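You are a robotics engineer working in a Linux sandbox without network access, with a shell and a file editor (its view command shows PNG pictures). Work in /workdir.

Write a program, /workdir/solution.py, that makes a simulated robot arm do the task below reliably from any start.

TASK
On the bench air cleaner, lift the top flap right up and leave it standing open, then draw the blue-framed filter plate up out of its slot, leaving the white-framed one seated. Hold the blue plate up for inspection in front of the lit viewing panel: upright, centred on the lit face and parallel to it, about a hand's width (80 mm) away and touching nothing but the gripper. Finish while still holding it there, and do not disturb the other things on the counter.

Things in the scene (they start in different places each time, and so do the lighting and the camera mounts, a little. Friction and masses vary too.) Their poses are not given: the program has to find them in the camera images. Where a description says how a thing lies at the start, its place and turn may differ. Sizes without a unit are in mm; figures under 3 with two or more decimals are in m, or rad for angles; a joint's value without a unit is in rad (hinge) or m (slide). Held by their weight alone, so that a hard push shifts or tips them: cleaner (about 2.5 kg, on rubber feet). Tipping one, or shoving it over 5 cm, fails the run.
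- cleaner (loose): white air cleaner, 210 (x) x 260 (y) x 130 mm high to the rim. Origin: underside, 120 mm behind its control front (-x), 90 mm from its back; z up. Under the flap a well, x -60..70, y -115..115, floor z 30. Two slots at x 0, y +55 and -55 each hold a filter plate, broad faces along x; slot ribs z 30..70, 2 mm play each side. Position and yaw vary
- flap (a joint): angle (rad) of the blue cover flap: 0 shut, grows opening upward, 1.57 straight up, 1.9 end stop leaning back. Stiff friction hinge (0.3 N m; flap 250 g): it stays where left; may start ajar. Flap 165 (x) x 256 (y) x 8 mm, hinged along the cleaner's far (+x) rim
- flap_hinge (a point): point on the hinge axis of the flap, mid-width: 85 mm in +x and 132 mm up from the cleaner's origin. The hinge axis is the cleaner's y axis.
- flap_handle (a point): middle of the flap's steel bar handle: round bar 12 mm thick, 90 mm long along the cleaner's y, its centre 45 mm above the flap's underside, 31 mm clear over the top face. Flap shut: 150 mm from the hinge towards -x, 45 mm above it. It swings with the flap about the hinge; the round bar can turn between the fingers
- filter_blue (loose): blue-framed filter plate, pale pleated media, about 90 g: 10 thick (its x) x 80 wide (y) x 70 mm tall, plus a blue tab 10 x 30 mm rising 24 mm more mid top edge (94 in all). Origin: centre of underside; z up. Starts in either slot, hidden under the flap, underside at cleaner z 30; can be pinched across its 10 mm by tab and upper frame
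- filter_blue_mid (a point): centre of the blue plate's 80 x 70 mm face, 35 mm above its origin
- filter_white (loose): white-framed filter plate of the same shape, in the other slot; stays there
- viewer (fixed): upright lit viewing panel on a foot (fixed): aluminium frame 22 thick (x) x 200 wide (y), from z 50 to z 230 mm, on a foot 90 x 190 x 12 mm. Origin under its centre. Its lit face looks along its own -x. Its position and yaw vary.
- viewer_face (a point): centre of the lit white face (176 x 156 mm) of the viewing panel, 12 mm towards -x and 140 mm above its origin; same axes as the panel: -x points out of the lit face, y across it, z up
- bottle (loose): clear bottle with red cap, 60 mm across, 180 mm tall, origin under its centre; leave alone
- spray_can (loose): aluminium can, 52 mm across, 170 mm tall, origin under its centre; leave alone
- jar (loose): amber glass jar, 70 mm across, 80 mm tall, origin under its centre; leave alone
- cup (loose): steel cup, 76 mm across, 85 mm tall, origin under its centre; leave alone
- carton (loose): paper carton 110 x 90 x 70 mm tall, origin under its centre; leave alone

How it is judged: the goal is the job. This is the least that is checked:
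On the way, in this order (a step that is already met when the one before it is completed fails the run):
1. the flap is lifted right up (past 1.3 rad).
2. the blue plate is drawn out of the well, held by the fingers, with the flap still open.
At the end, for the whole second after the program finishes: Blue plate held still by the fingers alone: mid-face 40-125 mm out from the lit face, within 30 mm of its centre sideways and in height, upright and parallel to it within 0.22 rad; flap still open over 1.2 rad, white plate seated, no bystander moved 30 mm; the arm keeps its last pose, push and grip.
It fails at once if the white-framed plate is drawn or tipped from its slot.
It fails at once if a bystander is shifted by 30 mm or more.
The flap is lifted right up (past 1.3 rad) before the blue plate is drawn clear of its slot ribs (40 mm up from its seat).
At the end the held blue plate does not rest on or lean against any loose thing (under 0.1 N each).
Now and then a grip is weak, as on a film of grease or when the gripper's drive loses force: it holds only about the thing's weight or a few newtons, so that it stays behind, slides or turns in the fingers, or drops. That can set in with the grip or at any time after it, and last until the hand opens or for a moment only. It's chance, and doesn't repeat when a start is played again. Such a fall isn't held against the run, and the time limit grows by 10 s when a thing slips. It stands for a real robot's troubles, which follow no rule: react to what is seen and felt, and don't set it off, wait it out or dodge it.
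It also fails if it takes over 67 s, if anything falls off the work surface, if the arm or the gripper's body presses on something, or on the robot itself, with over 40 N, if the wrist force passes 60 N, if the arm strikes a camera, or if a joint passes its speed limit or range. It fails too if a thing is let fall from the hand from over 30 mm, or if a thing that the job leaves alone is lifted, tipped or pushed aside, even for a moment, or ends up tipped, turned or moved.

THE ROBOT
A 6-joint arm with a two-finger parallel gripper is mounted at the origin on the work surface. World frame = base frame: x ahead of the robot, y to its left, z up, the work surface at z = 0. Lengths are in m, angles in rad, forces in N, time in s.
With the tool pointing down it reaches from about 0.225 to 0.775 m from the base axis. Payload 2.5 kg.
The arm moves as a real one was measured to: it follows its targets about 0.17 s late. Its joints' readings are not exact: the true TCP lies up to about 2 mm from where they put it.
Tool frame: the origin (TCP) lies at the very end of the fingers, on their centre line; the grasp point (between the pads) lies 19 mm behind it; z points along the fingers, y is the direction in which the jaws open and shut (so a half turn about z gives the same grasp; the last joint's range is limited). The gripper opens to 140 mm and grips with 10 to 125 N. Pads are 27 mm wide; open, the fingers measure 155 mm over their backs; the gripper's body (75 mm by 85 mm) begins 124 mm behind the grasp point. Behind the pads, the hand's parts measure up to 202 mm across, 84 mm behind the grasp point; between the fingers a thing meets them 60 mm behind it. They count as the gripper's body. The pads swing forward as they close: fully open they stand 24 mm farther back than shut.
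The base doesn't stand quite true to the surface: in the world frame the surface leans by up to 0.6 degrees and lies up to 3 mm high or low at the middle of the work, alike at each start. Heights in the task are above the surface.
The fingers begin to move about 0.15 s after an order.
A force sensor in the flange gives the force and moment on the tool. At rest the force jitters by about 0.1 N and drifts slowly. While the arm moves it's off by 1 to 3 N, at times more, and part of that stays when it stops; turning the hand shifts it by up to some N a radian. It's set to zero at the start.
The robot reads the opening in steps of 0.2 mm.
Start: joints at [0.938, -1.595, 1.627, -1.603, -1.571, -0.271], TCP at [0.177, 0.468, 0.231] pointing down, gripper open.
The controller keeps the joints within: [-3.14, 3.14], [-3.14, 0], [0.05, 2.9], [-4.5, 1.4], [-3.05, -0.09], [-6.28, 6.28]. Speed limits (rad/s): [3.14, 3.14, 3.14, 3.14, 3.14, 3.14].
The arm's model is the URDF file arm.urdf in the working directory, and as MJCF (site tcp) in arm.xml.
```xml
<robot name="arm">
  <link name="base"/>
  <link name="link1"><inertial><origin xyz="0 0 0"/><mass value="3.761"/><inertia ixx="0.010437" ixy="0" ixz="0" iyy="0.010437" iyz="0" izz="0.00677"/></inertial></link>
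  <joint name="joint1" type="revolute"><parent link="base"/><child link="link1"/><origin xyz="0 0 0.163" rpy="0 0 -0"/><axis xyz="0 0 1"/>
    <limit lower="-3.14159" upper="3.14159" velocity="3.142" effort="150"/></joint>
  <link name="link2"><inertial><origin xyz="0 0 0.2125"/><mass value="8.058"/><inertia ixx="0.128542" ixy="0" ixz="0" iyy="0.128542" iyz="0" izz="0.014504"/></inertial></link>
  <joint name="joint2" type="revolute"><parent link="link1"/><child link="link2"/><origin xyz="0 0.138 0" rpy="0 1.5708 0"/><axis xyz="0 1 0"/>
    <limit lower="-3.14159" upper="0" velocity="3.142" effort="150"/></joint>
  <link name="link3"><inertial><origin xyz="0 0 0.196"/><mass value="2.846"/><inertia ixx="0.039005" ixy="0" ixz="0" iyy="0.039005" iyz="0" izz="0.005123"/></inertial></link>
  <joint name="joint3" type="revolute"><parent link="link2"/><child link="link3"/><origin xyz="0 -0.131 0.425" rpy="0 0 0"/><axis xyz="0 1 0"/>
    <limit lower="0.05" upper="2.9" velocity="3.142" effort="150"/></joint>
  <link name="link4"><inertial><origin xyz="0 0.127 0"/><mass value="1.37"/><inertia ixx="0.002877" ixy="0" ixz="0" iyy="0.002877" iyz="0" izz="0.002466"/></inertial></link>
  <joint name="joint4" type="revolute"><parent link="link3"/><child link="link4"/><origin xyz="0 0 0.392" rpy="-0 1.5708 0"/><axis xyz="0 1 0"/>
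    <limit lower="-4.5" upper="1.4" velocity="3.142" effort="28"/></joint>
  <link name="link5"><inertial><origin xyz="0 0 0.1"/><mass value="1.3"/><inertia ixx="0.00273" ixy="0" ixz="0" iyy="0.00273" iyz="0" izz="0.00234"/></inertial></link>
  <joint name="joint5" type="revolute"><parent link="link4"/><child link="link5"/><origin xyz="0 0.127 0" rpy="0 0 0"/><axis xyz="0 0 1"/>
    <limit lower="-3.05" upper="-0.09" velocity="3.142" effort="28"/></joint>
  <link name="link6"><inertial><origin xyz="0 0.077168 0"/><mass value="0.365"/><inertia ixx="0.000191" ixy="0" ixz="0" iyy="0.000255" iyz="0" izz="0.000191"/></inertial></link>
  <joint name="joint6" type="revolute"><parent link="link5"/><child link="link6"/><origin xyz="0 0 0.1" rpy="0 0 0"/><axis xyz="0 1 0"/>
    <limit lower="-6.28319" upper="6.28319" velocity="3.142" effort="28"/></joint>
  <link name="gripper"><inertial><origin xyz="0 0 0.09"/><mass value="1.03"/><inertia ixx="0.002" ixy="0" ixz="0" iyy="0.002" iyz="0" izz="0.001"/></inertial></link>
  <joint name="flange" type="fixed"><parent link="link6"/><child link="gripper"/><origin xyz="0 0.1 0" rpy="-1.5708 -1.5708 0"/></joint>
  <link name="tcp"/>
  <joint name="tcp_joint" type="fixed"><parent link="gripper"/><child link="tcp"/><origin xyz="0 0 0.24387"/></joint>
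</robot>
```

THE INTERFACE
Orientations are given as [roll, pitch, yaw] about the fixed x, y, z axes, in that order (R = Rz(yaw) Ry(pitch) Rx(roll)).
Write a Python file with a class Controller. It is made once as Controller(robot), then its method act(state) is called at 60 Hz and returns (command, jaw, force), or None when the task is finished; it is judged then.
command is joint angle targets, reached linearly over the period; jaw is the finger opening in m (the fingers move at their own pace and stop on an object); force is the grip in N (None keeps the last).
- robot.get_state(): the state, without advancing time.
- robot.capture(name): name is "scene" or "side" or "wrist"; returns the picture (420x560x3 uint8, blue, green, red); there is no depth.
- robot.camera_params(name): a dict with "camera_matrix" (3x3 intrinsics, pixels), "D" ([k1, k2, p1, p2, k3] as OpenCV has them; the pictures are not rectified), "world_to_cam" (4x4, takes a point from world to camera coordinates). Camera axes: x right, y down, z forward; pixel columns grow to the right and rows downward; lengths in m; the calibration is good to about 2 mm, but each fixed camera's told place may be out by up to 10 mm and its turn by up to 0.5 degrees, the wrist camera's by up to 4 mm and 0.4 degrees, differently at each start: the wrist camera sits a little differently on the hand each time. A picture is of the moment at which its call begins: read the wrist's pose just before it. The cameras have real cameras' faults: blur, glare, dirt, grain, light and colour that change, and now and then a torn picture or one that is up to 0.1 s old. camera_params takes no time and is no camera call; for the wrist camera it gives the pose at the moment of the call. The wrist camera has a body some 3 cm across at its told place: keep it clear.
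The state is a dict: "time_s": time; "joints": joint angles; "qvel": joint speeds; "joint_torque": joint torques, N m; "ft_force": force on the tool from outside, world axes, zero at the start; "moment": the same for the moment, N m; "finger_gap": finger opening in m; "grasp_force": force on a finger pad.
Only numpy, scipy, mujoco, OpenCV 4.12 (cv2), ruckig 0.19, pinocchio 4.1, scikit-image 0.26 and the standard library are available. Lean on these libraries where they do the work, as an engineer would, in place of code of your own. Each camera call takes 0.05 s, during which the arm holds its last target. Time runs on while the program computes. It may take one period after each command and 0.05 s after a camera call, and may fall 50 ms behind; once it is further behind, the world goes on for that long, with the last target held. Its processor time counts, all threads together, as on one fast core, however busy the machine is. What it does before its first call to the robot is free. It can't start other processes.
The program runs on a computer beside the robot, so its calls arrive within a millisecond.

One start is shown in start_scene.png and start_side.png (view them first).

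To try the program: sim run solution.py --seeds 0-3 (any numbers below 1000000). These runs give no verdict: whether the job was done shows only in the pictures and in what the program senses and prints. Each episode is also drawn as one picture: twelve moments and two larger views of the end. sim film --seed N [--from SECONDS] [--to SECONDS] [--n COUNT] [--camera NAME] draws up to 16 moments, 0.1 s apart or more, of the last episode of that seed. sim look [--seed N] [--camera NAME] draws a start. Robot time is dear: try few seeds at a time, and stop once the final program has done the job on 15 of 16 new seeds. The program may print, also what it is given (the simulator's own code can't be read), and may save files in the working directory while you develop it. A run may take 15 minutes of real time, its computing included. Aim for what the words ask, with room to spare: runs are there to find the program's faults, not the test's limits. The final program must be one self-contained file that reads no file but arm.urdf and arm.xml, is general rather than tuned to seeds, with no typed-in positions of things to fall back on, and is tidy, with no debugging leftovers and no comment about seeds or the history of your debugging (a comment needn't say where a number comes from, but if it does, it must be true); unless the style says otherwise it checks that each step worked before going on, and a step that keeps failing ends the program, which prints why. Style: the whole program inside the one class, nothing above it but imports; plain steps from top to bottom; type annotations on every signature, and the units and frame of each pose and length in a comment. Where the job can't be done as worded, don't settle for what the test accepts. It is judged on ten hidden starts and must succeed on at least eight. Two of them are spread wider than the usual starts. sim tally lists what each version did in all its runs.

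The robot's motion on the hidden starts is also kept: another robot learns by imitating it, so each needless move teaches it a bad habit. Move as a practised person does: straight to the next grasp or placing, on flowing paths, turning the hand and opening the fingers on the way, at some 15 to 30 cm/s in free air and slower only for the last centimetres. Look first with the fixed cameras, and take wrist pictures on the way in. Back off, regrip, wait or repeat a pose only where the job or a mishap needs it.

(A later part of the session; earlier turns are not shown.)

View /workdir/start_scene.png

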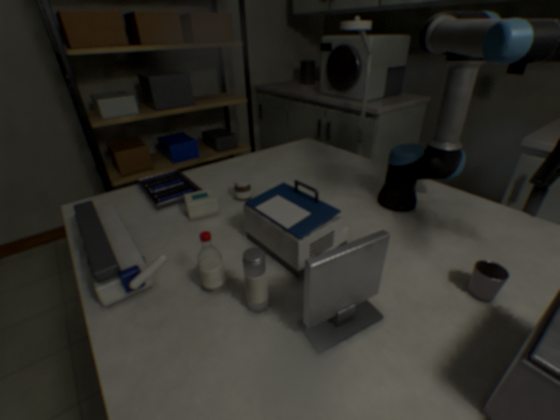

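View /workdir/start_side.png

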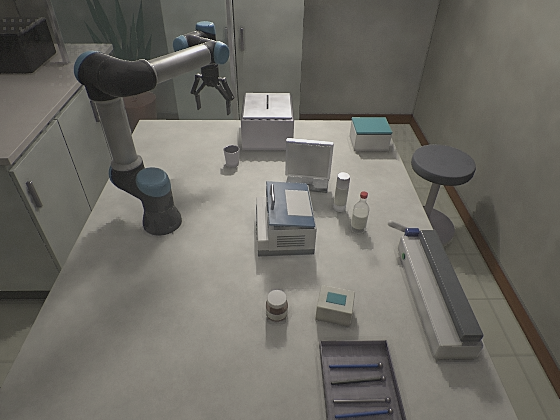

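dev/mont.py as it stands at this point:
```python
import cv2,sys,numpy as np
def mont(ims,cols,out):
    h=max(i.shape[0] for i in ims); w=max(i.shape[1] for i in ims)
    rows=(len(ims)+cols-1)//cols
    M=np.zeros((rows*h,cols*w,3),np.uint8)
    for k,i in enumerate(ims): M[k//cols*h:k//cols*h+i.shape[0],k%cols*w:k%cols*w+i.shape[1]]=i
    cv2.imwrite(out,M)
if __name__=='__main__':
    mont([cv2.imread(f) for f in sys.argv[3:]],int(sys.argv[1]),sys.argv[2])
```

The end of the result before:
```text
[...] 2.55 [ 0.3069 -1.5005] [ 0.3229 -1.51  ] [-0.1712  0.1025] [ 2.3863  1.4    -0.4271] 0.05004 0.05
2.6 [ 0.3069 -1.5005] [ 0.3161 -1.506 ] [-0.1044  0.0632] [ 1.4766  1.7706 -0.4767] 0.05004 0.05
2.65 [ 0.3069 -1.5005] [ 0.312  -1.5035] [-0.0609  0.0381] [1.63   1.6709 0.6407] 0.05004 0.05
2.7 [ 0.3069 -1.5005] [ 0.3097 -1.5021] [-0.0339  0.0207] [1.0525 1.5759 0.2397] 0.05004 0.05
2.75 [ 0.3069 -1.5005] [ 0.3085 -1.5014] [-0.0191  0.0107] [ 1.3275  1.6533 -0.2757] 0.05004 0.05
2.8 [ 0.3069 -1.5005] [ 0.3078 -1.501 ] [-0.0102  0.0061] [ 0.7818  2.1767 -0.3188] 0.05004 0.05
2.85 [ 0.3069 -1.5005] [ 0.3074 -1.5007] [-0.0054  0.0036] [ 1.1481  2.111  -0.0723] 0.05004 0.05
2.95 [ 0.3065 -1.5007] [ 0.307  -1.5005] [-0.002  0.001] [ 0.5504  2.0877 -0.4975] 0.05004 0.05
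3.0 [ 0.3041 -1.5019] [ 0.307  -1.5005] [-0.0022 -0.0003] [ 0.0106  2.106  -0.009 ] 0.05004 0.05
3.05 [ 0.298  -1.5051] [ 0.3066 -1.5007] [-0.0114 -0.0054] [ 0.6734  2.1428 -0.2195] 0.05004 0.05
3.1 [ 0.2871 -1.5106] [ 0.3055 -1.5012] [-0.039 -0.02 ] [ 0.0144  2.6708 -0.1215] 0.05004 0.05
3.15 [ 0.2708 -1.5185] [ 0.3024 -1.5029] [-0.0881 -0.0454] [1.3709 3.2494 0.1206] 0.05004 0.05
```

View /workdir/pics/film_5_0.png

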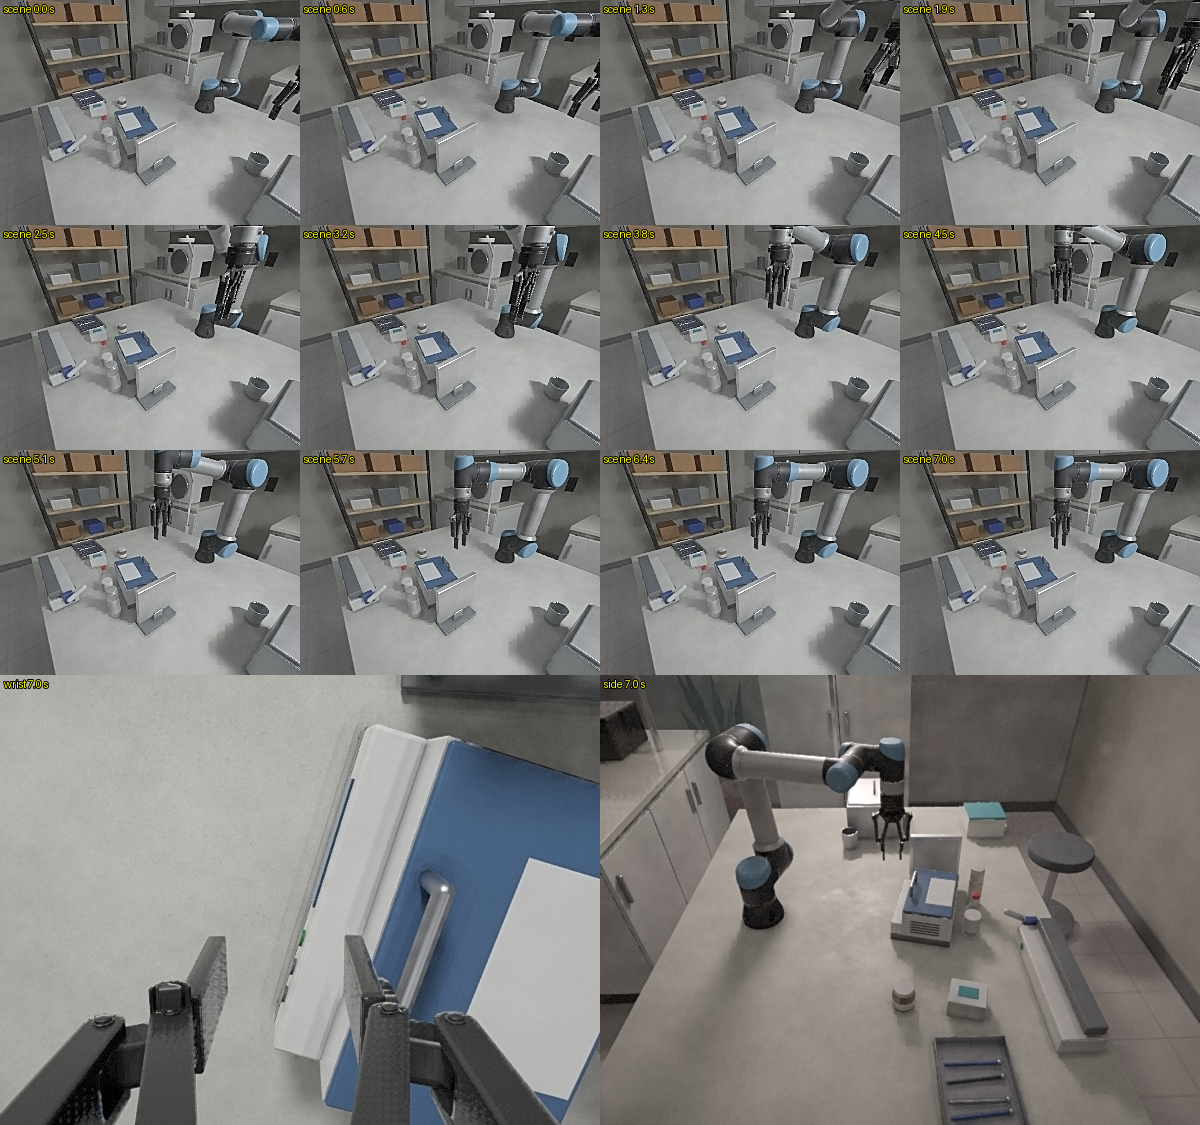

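```bash
cd /workdir; cat > dev/vis.py <<'E'
import cv2, numpy as np, time, pickle, glob
from scipy.ndimage import maximum_filter
np.set_printoptions(precision=4,suppress=True,linewidth=170)
cv2.setNumThreads(1)
def model(*boxes):
    ends,normals,pol=[],[],[]
    for lo,hi,p in boxes:
        lo,hi=np.array(lo)/1e3,np.array(hi)/1e3
        c,h=(lo+hi)/2,(hi-lo)/2
        for a in range(3):
            if h[a]<0.008: continue
            for s in (-1,1):
                for t in (-1,1):
                    n0,n1=s*np.eye(3)[a-2],t*np.eye(3)[a-1]
                    d=np.cross(n0,n1); m=c+(n0+n1)*h
                    ends.append([m-d*h,m+d*h]); normals.append([n0,n1]); pol.append(p)
    return np.array(ends,'f4'),np.array(normals,'f4'),np.array(pol,'f4')
def rot(P):
    cy,sy,cp,sp=np.cos(P[...,3]),np.sin(P[...,3]),np.cos(P[...,4]),np.sin(P[...,4])
    return np.stack([cy*cp,-sy,cy*sp,sy*cp,cy,sy*sp,-sp,0*cy,cp],-1).reshape(P.shape[:-1]+(3,3))
def view(p,img,off=np.zeros(3)):
    K=p['camera_matrix']; T=p['world_to_cam'].copy(); T[:3,3]+=off
    im=cv2.undistort(img,K,p['D']); f=im.astype('f4'); med=np.median(f[::8,::8].reshape(-1,3),0)
    f/=med
    return dict(P=K@T[:3],C=np.linalg.inv(T)[:3,3],img=im,blue=f[...,0]-f[...,2],grey=np.log(f.mean(2)+.1),T=T)
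def outline(M,poses,v):
    ends,normals,pol=M; poses=poses.astype('f4'); R=rot(poses); t=poses[:,:3]; P=v['P'].astype('f4')
    eye=np.einsum('mij,mi->mj',R,v['C'].astype('f4')-t)
    facing=((eye@normals.reshape(-1,3).T).reshape(len(poses),-1,2)>(normals*ends[:,:1]).sum(2))
    h=((P[:,:3]@R).reshape(-1,3)@ends.reshape(-1,3).T).reshape(len(poses),3,-1,2)+(t@P[:,:3].T+P[:,3])[:,:,None,None]
    uv=(h[:,0]+1j*h[:,1])/h[:,2]
    sign=(facing[...,0].astype('f4')-facing[...,1])*pol
    seen=np.where(pol==0,facing.any(2),sign!=0)
    return uv,sign,seen
def grad(f,s):
    g=cv2.GaussianBlur(f,(0,0),s)
    G=(cv2.Sobel(g,-1,1,0)+1j*cv2.Sobel(g,-1,0,1))*np.float32(s*2.5/8)
    G[[0,-1]]=0;G[:,[0,-1]]=0
    return G
def score(M,poses,v,feat,s,c0,K=6):
    G=grad(v[feat],s); G=(G/(np.abs(G)+c0)).astype('c8')
    uv,sign,seen=outline(M,poses,v)
    a=uv[...,0][seen]; d=uv[...,1][seen]-a
    tot=np.zeros(len(a),'c8')
    for u in (np.arange(K)+.5)/K:
        p=a+d*np.float32(u)
        tot+=G.ravel()[np.clip(p.imag+.5,0,419).astype('i4')*560+np.clip(p.real+.5,0,559).astype('i4')]
    r=np.zeros(seen.shape,'f4'); r[seen]=(tot*d.conj()).imag/(np.abs(d)+1)/K
    L=np.linalg.norm(M[0][:,1]-M[0][:,0],axis=1)
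    return np.where(M[2]==0,np.abs(r),r*sign)@L
def refine(M,x0,sig,views,feat,radii,c0=.04,K=14):
    x=x0.copy(); u=(np.arange(K)+.5)/K
    for r in radii:
        A=[];b=[];W=[];N=0
        for v in views:
            uv,sign,seen=outline(M,x+np.vstack([np.zeros(5),1e-3*np.eye(5)]),v)
            uv=uv[:,seen[0]]; sg=np.repeat(sign[0,seen[0]],K)
            p=(uv[...,:1]+(uv[...,1:]-uv[...,:1])*u).reshape(6,-1)
            d=uv[0,:,1]-uv[0,:,0]; n=np.repeat(1j*d/np.abs(d),K)
            o=np.arange(-r-2,r+3); q=(p[0][:,None]+n[:,None]*o).astype('c8')
            prof=cv2.remap(cv2.GaussianBlur(v[feat],(0,0),1.),q.real.copy(),q.imag.copy(),cv2.INTER_LINEAR,borderValue=np.nan)
            g=prof[:,2:]-prof[:,:-2]; g=np.nan_to_num(np.where(sg[:,None]==0,np.abs(g),g*sg[:,None]))
            k=1+np.argmax(g[:,1:-1]*(1-.5*(o[2:-2]/r)**2),1); i=np.arange(len(k))
            g0,g1,g2=g[i,k-1],g[i,k],g[i,k+1]
            b.append(o[1:-1][k]+np.clip(.5*(g2-g0)/np.maximum(2*g1-g0-g2,1e-6),-1,1))
            W.append(np.clip(g1/c0-.5,0,1)*np.repeat(np.minimum(np.abs(d)/K/3,1),K)); A.append(((p[1:]-p[0])*n.conj()).real.T*1e3)
        A=np.vstack(A)*sig;b=np.concatenate(b);W=np.concatenate(W); z=np.zeros(5)
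        for c in np.geomspace(r,max(r/6,.7),6):
            w=W/(1+((b-A@z)/c)**2)**2/4
            z=np.linalg.solve(A.T@(A*w[:,None])+np.eye(5),A.T@(w*b)+(x0-x)/sig)
        x=x+z*sig
    return x,np.mean(W*(np.abs(b-A@z)<1.2))
def draw(M,x,v,im=None,col=(0,0,255),z=1):
    if im is None:
        im=cv2.resize(np.clip(v['img']*(140/np.median(v['img'])),0,255).astype('u1'),None,fx=z,fy=z,interpolation=cv2.INTER_CUBIC)
    uv,sign,seen=outline(M,x[None],v)
    for a,b in (uv[0][seen[0]]+.5+.5j)*z-.5-.5j: cv2.line(im,(int(a.real*16),int(a.imag*16)),(int(b.real*16),int(b.imag*16)),col,1,cv2.LINE_AA,4)
    return im
def grid(*axes): return np.stack(np.meshgrid(*axes,indexing='ij'),-1).reshape(-1,5)
E
cat > dev/t1.py <<'E'
from vis import *; from mont import mont
FL=model(((-165,-128,0),(0,128,8),1))
ims=[]
for f in sorted(glob.glob('d1/*.pkl')):
    out=pickle.load(open(f,'rb'))[1]
    V=[view(o[1],o[2]) for o in out]
    G=grid(np.arange(.35,.9,.02),np.arange(-.35,.35,.02),[.132],np.arange(-.8,.81,.1),[0.05])
    for sg in (1,):
        t=time.time(); s=sum(score(FL,G,v,'blue',3,.05) for v in V[:2]); x=G[s.argmax()]; print(time.time()-t,x,s.max(),s.min())
    x,q=refine(FL,x,np.array([.02,.02,.003,.1,.1]),V[:2],'blue',[8,4,3]); print(x,q)
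    ims+=[draw(FL,x,v) for v in V[:2]]
    W=[v for v,o in zip(V,out) if o[0]=='wrist'][-2:]
    x,q=refine(FL,x,np.array([.02,.02,.005,.1,.1]),W,'blue',[24,10,4,3]); print(x,q)
    ims.append(draw(FL,x,W[0]))
    X,Y=np.meshgrid(np.arange(-240,40,.5),np.arange(105,-105,-.5))
    Pw=np.stack([X,Y,0*X+8],-1)/1e3@rot(x).T+x[:3]; h=Pw@W[0]['P'][:,:3].T+W[0]['P'][:,3]
    r=cv2.remap(W[0]['img'],(h[...,0]/h[...,2]).astype('f4'),(h[...,1]/h[...,2]).astype('f4'),1); ims.append(r)
    g=r[...,2].astype(float); row=np.diff(g[130:140].mean(0)); k=np.argsort(-np.abs(row))[:8]; print(sorted(zip(X[0,k]+.25,row[k].round())))
    col=np.diff(g[:,380:390].mean(1)); k=np.argsort(-np.abs(col))[:6]; print(sorted(zip(Y[k,0]-.25,col[k].round())))
mont(ims,4,'m1.png')
E
cd dev; python3 t1.py | sed 's/np.float64//g'
```

View /workdir/dev/m1.png

```text
0.17569422721862793 [ 0.65  -0.05   0.132  0.3    0.05 ] 0.5495445 -1.1463689
[ 0.6487 -0.0527  0.1315  0.2509  0.0229] 0.3135803
[ 0.6422 -0.0593  0.1317  0.2179  0.0289] 0.125
[((-219.25), (-7.0)), ((-218.75), (-10.0)), ((-218.25), (-11.0)), ((-217.75), (-8.0)), ((-71.25), (7.0)), ((-70.75), (14.0)), ((-70.25), (9.0)), ((-68.25), (7.0))]
[((-59.25), (-6.0)), ((-56.25), (-7.0)), ((-55.75), (-6.0)), ((-53.75), (-8.0)), ((-53.25), (-8.0)), ((-52.75), (-6.0))]
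0.06599903106689453 [ 0.77   0.01   0.132 -0.     0.05 ] 0.488886 -1.2008712
[ 0.7711 -0.006   0.132  -0.0557  0.0735] 0.15924563
[ 0.7779 -0.0274  0.1328 -0.2461  0.0897] 0.15246283
[((-238.75), (-18.0)), ((-238.25), (-33.0)), ((-237.75), (-46.0)), ((-237.25), (-34.0)), ((-74.25), (-15.0)), ((-73.75), (-18.0)), ((-73.25), (-19.0)), ((-72.75), (-13.0))]
[((-100.25), (-9.0)), ((-47.25), (12.0)), ((-46.75), (17.0)), ((-46.25), (16.0)), ((-45.75), (9.0)), ((-19.25), (9.0))]
0.05744338035583496 [ 0.69   0.01   0.132 -0.1    0.05 ] 0.48794845 -1.075244
[ 0.6912 -0.0084  0.1319 -0.1274  0.036 ] 0.232239
[ 0.6862 -0.0361  0.1321 -0.2148  0.045 ] 0.17485312
[((-235.25), (-29.0)), ((-234.75), (-42.0)), ((-234.25), (-26.0)), ((-72.25), (25.0)), ((32.25), (-24.0)), ((32.75), (-32.0)), ((33.25), (-36.0)), ((33.75), (-24.0))]
[((-102.75), (-7.0)), ((-100.25), (-7.0)), ((-99.75), (-8.0)), ((94.25), (-7.0)), ((94.75), (-8.0)), ((95.25), (-7.0))]
```

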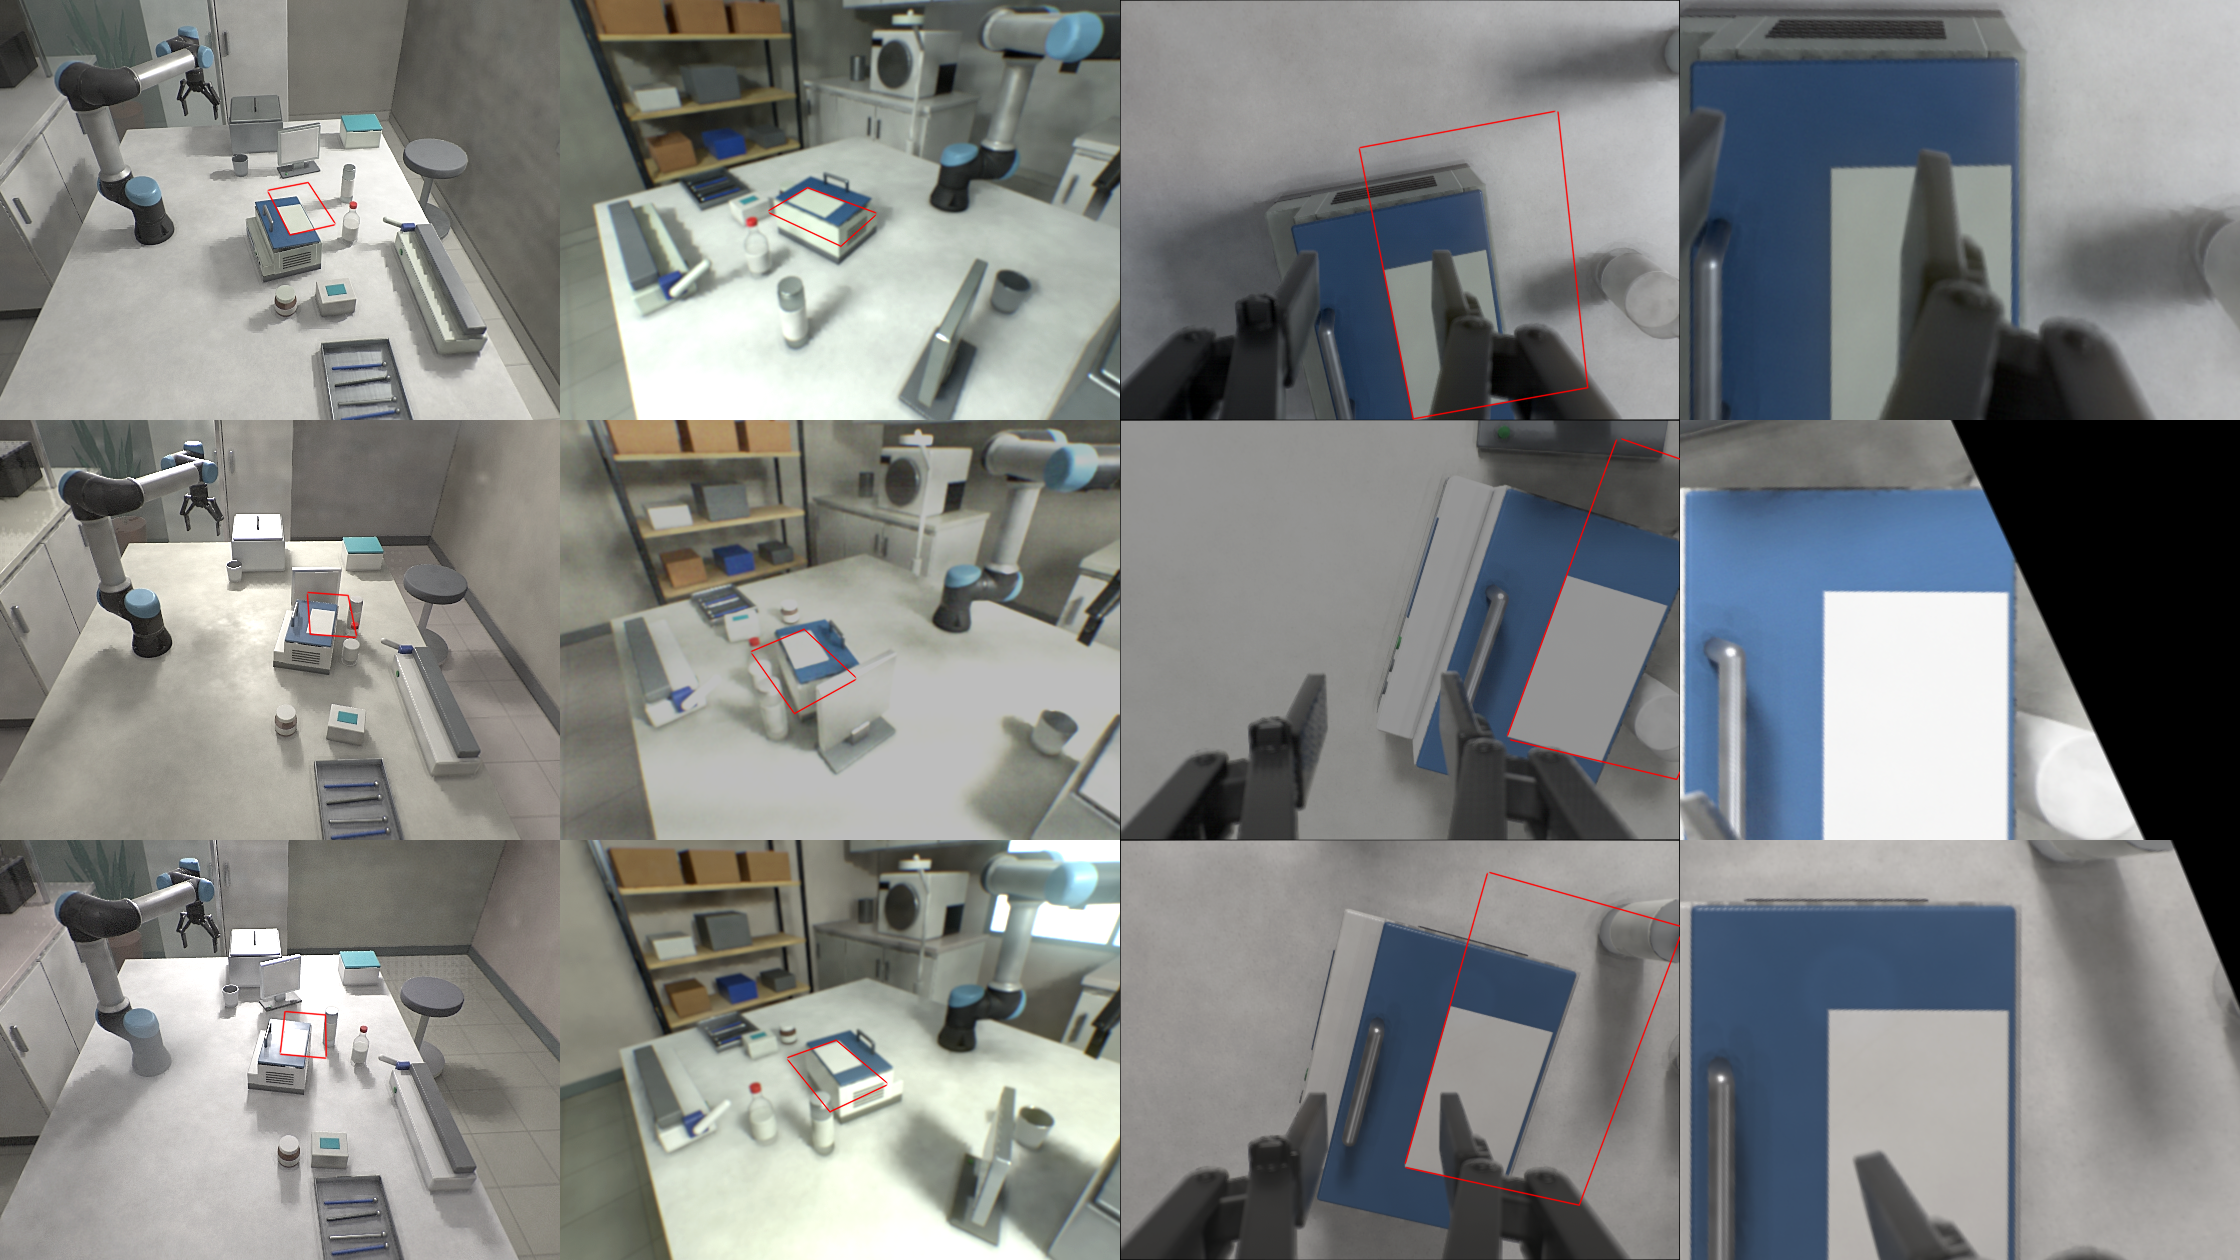

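```bash
cd /workdir/dev; sed -i 's/sign=(facing\[...,0\].astype(.f4.)-facing\[...,1\])\*pol/sign=(facing[...,1].astype("f4")-facing[...,0])*pol/' vis.py; python3 t1.py | sed 's/np.float64//g'
cat > t2.py <<'E'
from vis import *; from mont import mont
FL=model(((-165,-128,0),(0,128,8),1),((-95,-75,7),(-5,75,8),-1))
VW=model(((-11,-100,50),(11,100,230),0),((-45,-95,0),(45,95,12),-1))
ims=[];ims2=[]
for s in range(24):
    out=pickle.load(open(f'd0/s{s}.pkl','rb'))[1]
    V=[view(o[1],o[2]) for o in out[:2]]
    G=grid(np.arange(.35,.9,.02),np.arange(-.35,.35,.02),[.132],np.arange(-.8,.81,.1),[0.05])
    t=time.time(); sc=sum(score(FL,G,v,'blue',2.5,.05) for v in V[:2]); x=G[sc.argmax()]
    x,q=refine(FL,x,np.array([.02,.02,.003,.1,.1]),V[:2],'blue',[8,4,3])
    t1=time.time()
    ax=np.arange(.2,.8,.012),np.arange(0.,.62,.012),[0.],np.arange(0.2,2.5,.1),[0.]
    G=grid(*ax); sh=[len(a) for a in ax]
    S=[score(VW,G,v,'grey',sg,.1).reshape(sh) for v,sg in zip(V,(1.3,2))]
    tot=sum(maximum_filter(a,(3,3,1,1,1)) for a in S)+.3*sum(S)
    y=G[tot.argmax()]; far=np.linalg.norm(G[:,:2]-y[:2],axis=1)>.05
    ys=[refine(VW,y,np.array([.02,.02,.001,.1,1e-4]),[v],'grey',[5,3],.08) for v in V]
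    print(s,x,round(q,2),'%.2f %.2f'%(t1-t,time.time()-t1),y[[0,1,3]],'%.2f %.2f'%(tot.max(),tot.ravel()[far].max()),[ (yy[[0,1,3]],round(float(qq),2)) for yy,qq in ys])
    ims.append(draw(VW,ys[0][0],V[0],draw(FL,x,V[0]))[70:340,130:450]); ims2.append(draw(VW,ys[1][0],V[1],draw(FL,x,V[1]))[140:420,190:510])
mont(ims,6,'m1.png');mont(ims2,6,'m2.png')
E
python3 t2.py
```

View /workdir/dev/m1.png

View /workdir/dev/m2.png

```text
0.08832144737243652 [ 0.59  -0.11   0.132  0.3    0.05 ] 1.1463689 -0.5495445
[ 0.5964 -0.1244  0.1302  0.2317  0.0207] 0.7298246
[ 0.5922 -0.1272  0.1281  0.2607 -0.1516] 0.2548301
[((-102.25), (16.0)), ((-101.75), (27.0)), ((-101.25), (27.0)), ((-100.75), (16.0)), ((-62.75), (-17.0)), ((-7.75), (-24.0)), ((-7.25), (-35.0)), ((-6.75), (-21.0))]
[((-93.75), (-5.0)), ((-93.25), (-11.0)), ((-92.75), (-10.0)), ((83.25), (9.0)), ((83.75), (10.0)), ((84.25), (9.0))]
0.04523491859436035 [ 0.69  -0.07   0.132 -0.2    0.05 ] 1.2008712 -0.488886
[ 0.6967 -0.0659  0.1327 -0.2409  0.0066] 0.64809084
[ 0.7001 -0.0663  0.1282 -0.2471  0.0371] 0.51785713
[((-213.75), (-37.0)), ((-212.25), (60.0)), ((-211.75), (42.0)), ((-167.25), (-46.0)), ((-166.75), (-40.0)), ((-95.75), (47.0)), ((-3.25), (-43.0)), ((24.75), (-36.0))]
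[((-73.75), (-12.0)), ((-73.25), (-12.0)), ((74.75), (15.0)), ((75.25), (50.0)), ((75.75), (58.0)), ((76.25), (28.0))]
0.06339859962463379 [ 0.61  -0.07   0.132 -0.2    0.05 ] 1.075244 -0.48794845
[ 0.6166 -0.0632  0.1328 -0.2033  0.0261] 0.6982557
[ 0.6061 -0.0758  0.1278 -0.2155  0.011 ] 0.75
[((-199.75), (-41.0)), ((-198.25), (38.0)), ((-165.25), (-35.0)), ((-164.75), (-40.0)), ((-94.75), (34.0)), ((-94.25), (38.0)), ((-3.75), (-30.0)), ((-3.25), (-40.0))]
[((-26.75), (-7.0)), ((-26.25), (-7.0)), ((74.25), (16.0)), ((74.75), (41.0)), ((75.25), (44.0)), ((75.75), (19.0))]
0 [ 0.696  -0.0652  0.1341 -0.2348  0.0051] 0.57 0.23 0.91 [0.656 0.18  1.5  ] 1.80 1.25 [(array([0.6501, 0.1711, 1.5011]), 0.27), (array([0.6516, 0.1823, 1.5439]), 0.32)]
1 [ 0.5958 -0.125   0.1289  0.2306  0.0288] 0.67 0.12 0.76 [0.608 0.372 1.8  ] 2.32 1.61 [(array([0.6092, 0.3627, 1.815 ]), 0.42), (array([0.613 , 0.3796, 1.8106]), 0.55)]
2 [ 0.614  -0.0589  0.1329 -0.1827  0.0079] 0.57 0.13 0.67 [0.536 0.42  1.9  ] 2.22 1.43 [(array([0.5402, 0.4213, 1.973 ]), 0.39), (array([0.5324, 0.4159, 1.9662]), 0.45)]
3 [ 0.6325 -0.2186  0.1319  0.0635  0.0413] 0.66 0.13 0.88 [0.584 0.384 2.2  ] 1.78 1.33 [(array([0.577 , 0.3756, 2.28  ]), 0.36), (array([0.5852, 0.3863, 2.2271]), 0.16)]
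4 [ 0.6178 -0.1966  0.1335 -0.2026  0.0635] 0.52 0.14 0.88 [0.596 0.3   1.8  ] 1.69 1.09 [(array([0.5895, 0.3021, 1.7583]), 0.37), (array([0.5915, 0.2992, 1.7476]), 0.32)]
5 [ 0.5758 -0.1529  0.1337 -0.1151  0.0704] 0.52 0.12 0.84 [0.536 0.336 2.2  ] 2.11 1.57 [(array([0.531 , 0.3449, 2.186 ]), 0.43), (array([0.5374, 0.3304, 2.1614]), 0.52)]
6 [ 0.6893 -0.0413  0.1346 -0.0615  0.1481] 0.6 0.18 0.65 [0.62  0.312 2.2  ] 1.98 1.73 [(array([0.6217, 0.3214, 2.1417]), 0.37), (array([0.6206, 0.3147, 2.125 ]), 0.55)]
7 [ 0.6039  0.0334  0.1326 -0.1256  0.0356] 0.63 0.10 0.58 [0.512 0.432 1.9  ] 2.34 1.52 [(array([0.5092, 0.4333, 1.9036]), 0.44), (array([0.5152, 0.4318, 1.8955]), 0.54)]
8 [0.6446 0.062  0.1286 0.1439 0.0003] 0.63 0.09 0.57 [0.416 0.264 1.8  ] 1.48 1.27 [(array([0.4171, 0.2603, 1.7828]), 0.29), (array([0.4335, 0.2735, 1.8598]), 0.23)]
9 [ 0.5284 -0.1881  0.1306  0.1437 -0.0085] 0.67 0.12 0.62 [0.524 0.444 2.2  ] 2.02 1.50 [(array([0.516 , 0.4578, 2.1412]), 0.38), (array([0.5233, 0.4457, 2.1693]), 0.19)]
10 [ 0.6659 -0.0756  0.1338 -0.1795  0.0924] 0.52 0.16 0.62 [0.512 0.3   2.2  ] 2.17 1.42 [(array([0.5022, 0.314 , 2.2501]), 0.42), (array([0.508 , 0.2949, 2.2294]), 0.54)]
11 [ 0.5686 -0.0287  0.1348 -0.2327  0.1165] 0.41 0.13 0.63 [0.56  0.264 2.1  ] 1.76 1.29 [(array([0.5651, 0.2791, 2.0967]), 0.13), (array([0.5699, 0.2684, 2.1153]), 0.6)]
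12 [ 0.6864  0.0093  0.1324 -0.1662  0.0472] 0.46 0.14 0.66 [0.548 0.324 1.8  ] 1.76 1.34 [(array([0.541 , 0.3298, 1.8186]), 0.45), (array([0.5618, 0.329 , 1.816 ]), 0.38)]
13 [ 0.6074 -0.0017  0.1329 -0.1134  0.1256] 0.64 0.11 0.47 [0.404 0.36  1.8  ] 2.45 1.78 [(array([0.4067, 0.3674, 1.7697]), 0.47), (array([0.4115, 0.3655, 1.7693]), 0.6)]
14 [ 0.546  -0.1934  0.1291  0.1841 -0.0475] 0.59 0.15 0.75 [0.44 0.3  1.9 ] 2.13 1.52 [(array([0.4355, 0.2888, 1.9037]), 0.46), (array([0.4414, 0.3099, 1.8685]), 0.47)]
15 [ 0.5388 -0.1844  0.1323 -0.2339  0.0597] 0.69 0.10 0.52 [0.536 0.372 2.2  ] 2.31 1.32 [(array([0.5343, 0.3697, 2.2072]), 0.31), (array([0.5353, 0.3738, 2.1778]), 0.41)]
16 [ 0.7072 -0.0078  0.129  -0.0745  0.0383] 0.72 0.09 0.47 [0.476 0.252 2.3  ] 2.12 1.67 [(array([0.4812, 0.2499, 2.3075]), 0.41), (array([0.4902, 0.2696, 2.268 ]), 0.39)]
17 [ 0.5685 -0.1416  0.1317 -0.0953  0.0534] 0.44 0.09 0.65 [0.536 0.408 1.4  ] 2.00 1.41 [(array([0.5355, 0.4063, 1.4233]), 0.46), (array([0.5507, 0.4118, 1.4467]), 0.48)]
18 [ 0.6466 -0.0284  0.134  -0.2219  0.1097] 0.5 0.10 0.55 [0.62 0.3  1.3 ] 1.98 1.44 [(array([0.6198, 0.3141, 1.3314]), 0.33), (array([0.6232, 0.2986, 1.3281]), 0.28)]
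19 [ 0.6774  0.0312  0.1333 -0.211   0.0395] 0.59 0.11 0.56 [0.44  0.444 1.9  ] 2.14 1.53 [(array([0.4438, 0.4364, 1.9272]), 0.44), (array([0.4378, 0.4406, 1.9566]), 0.42)]
20 [ 0.5965 -0.1917  0.1327  0.0173  0.0306] 0.62 0.13 0.63 [0.428 0.276 2.1  ] 2.07 1.57 [(array([0.4291, 0.2617, 2.1385]), 0.39), (array([0.4278, 0.2777, 2.1198]), 0.54)]
21 [ 0.6471 -0.1717  0.1328 -0.1966  0.0762] 0.68 0.11 0.51 [0.596 0.288 2.   ] 2.20 1.44 [(array([0.5922, 0.2777, 2.0468]), 0.39), (array([0.5942, 0.2851, 2.0316]), 0.56)]
22 [ 0.5998 -0.101   0.1336  0.0882 -0.0166] 0.62 0.10 0.54 [0.464 0.372 2.   ] 2.15 1.44 [(array([0.466 , 0.3839, 2.0837]), 0.42), (array([0.4678, 0.376 , 2.087 ]), 0.35)]
23 [ 0.6006 -0.0426  0.1299 -0.1988  0.0119] 0.66 0.12 0.53 [0.536 0.252 1.8  ] 1.57 1.31 [(array([0.5297, 0.2439, 1.7694]), 0.37), (array([0.5429, 0.2541, 1.7571]), 0.43)]
```

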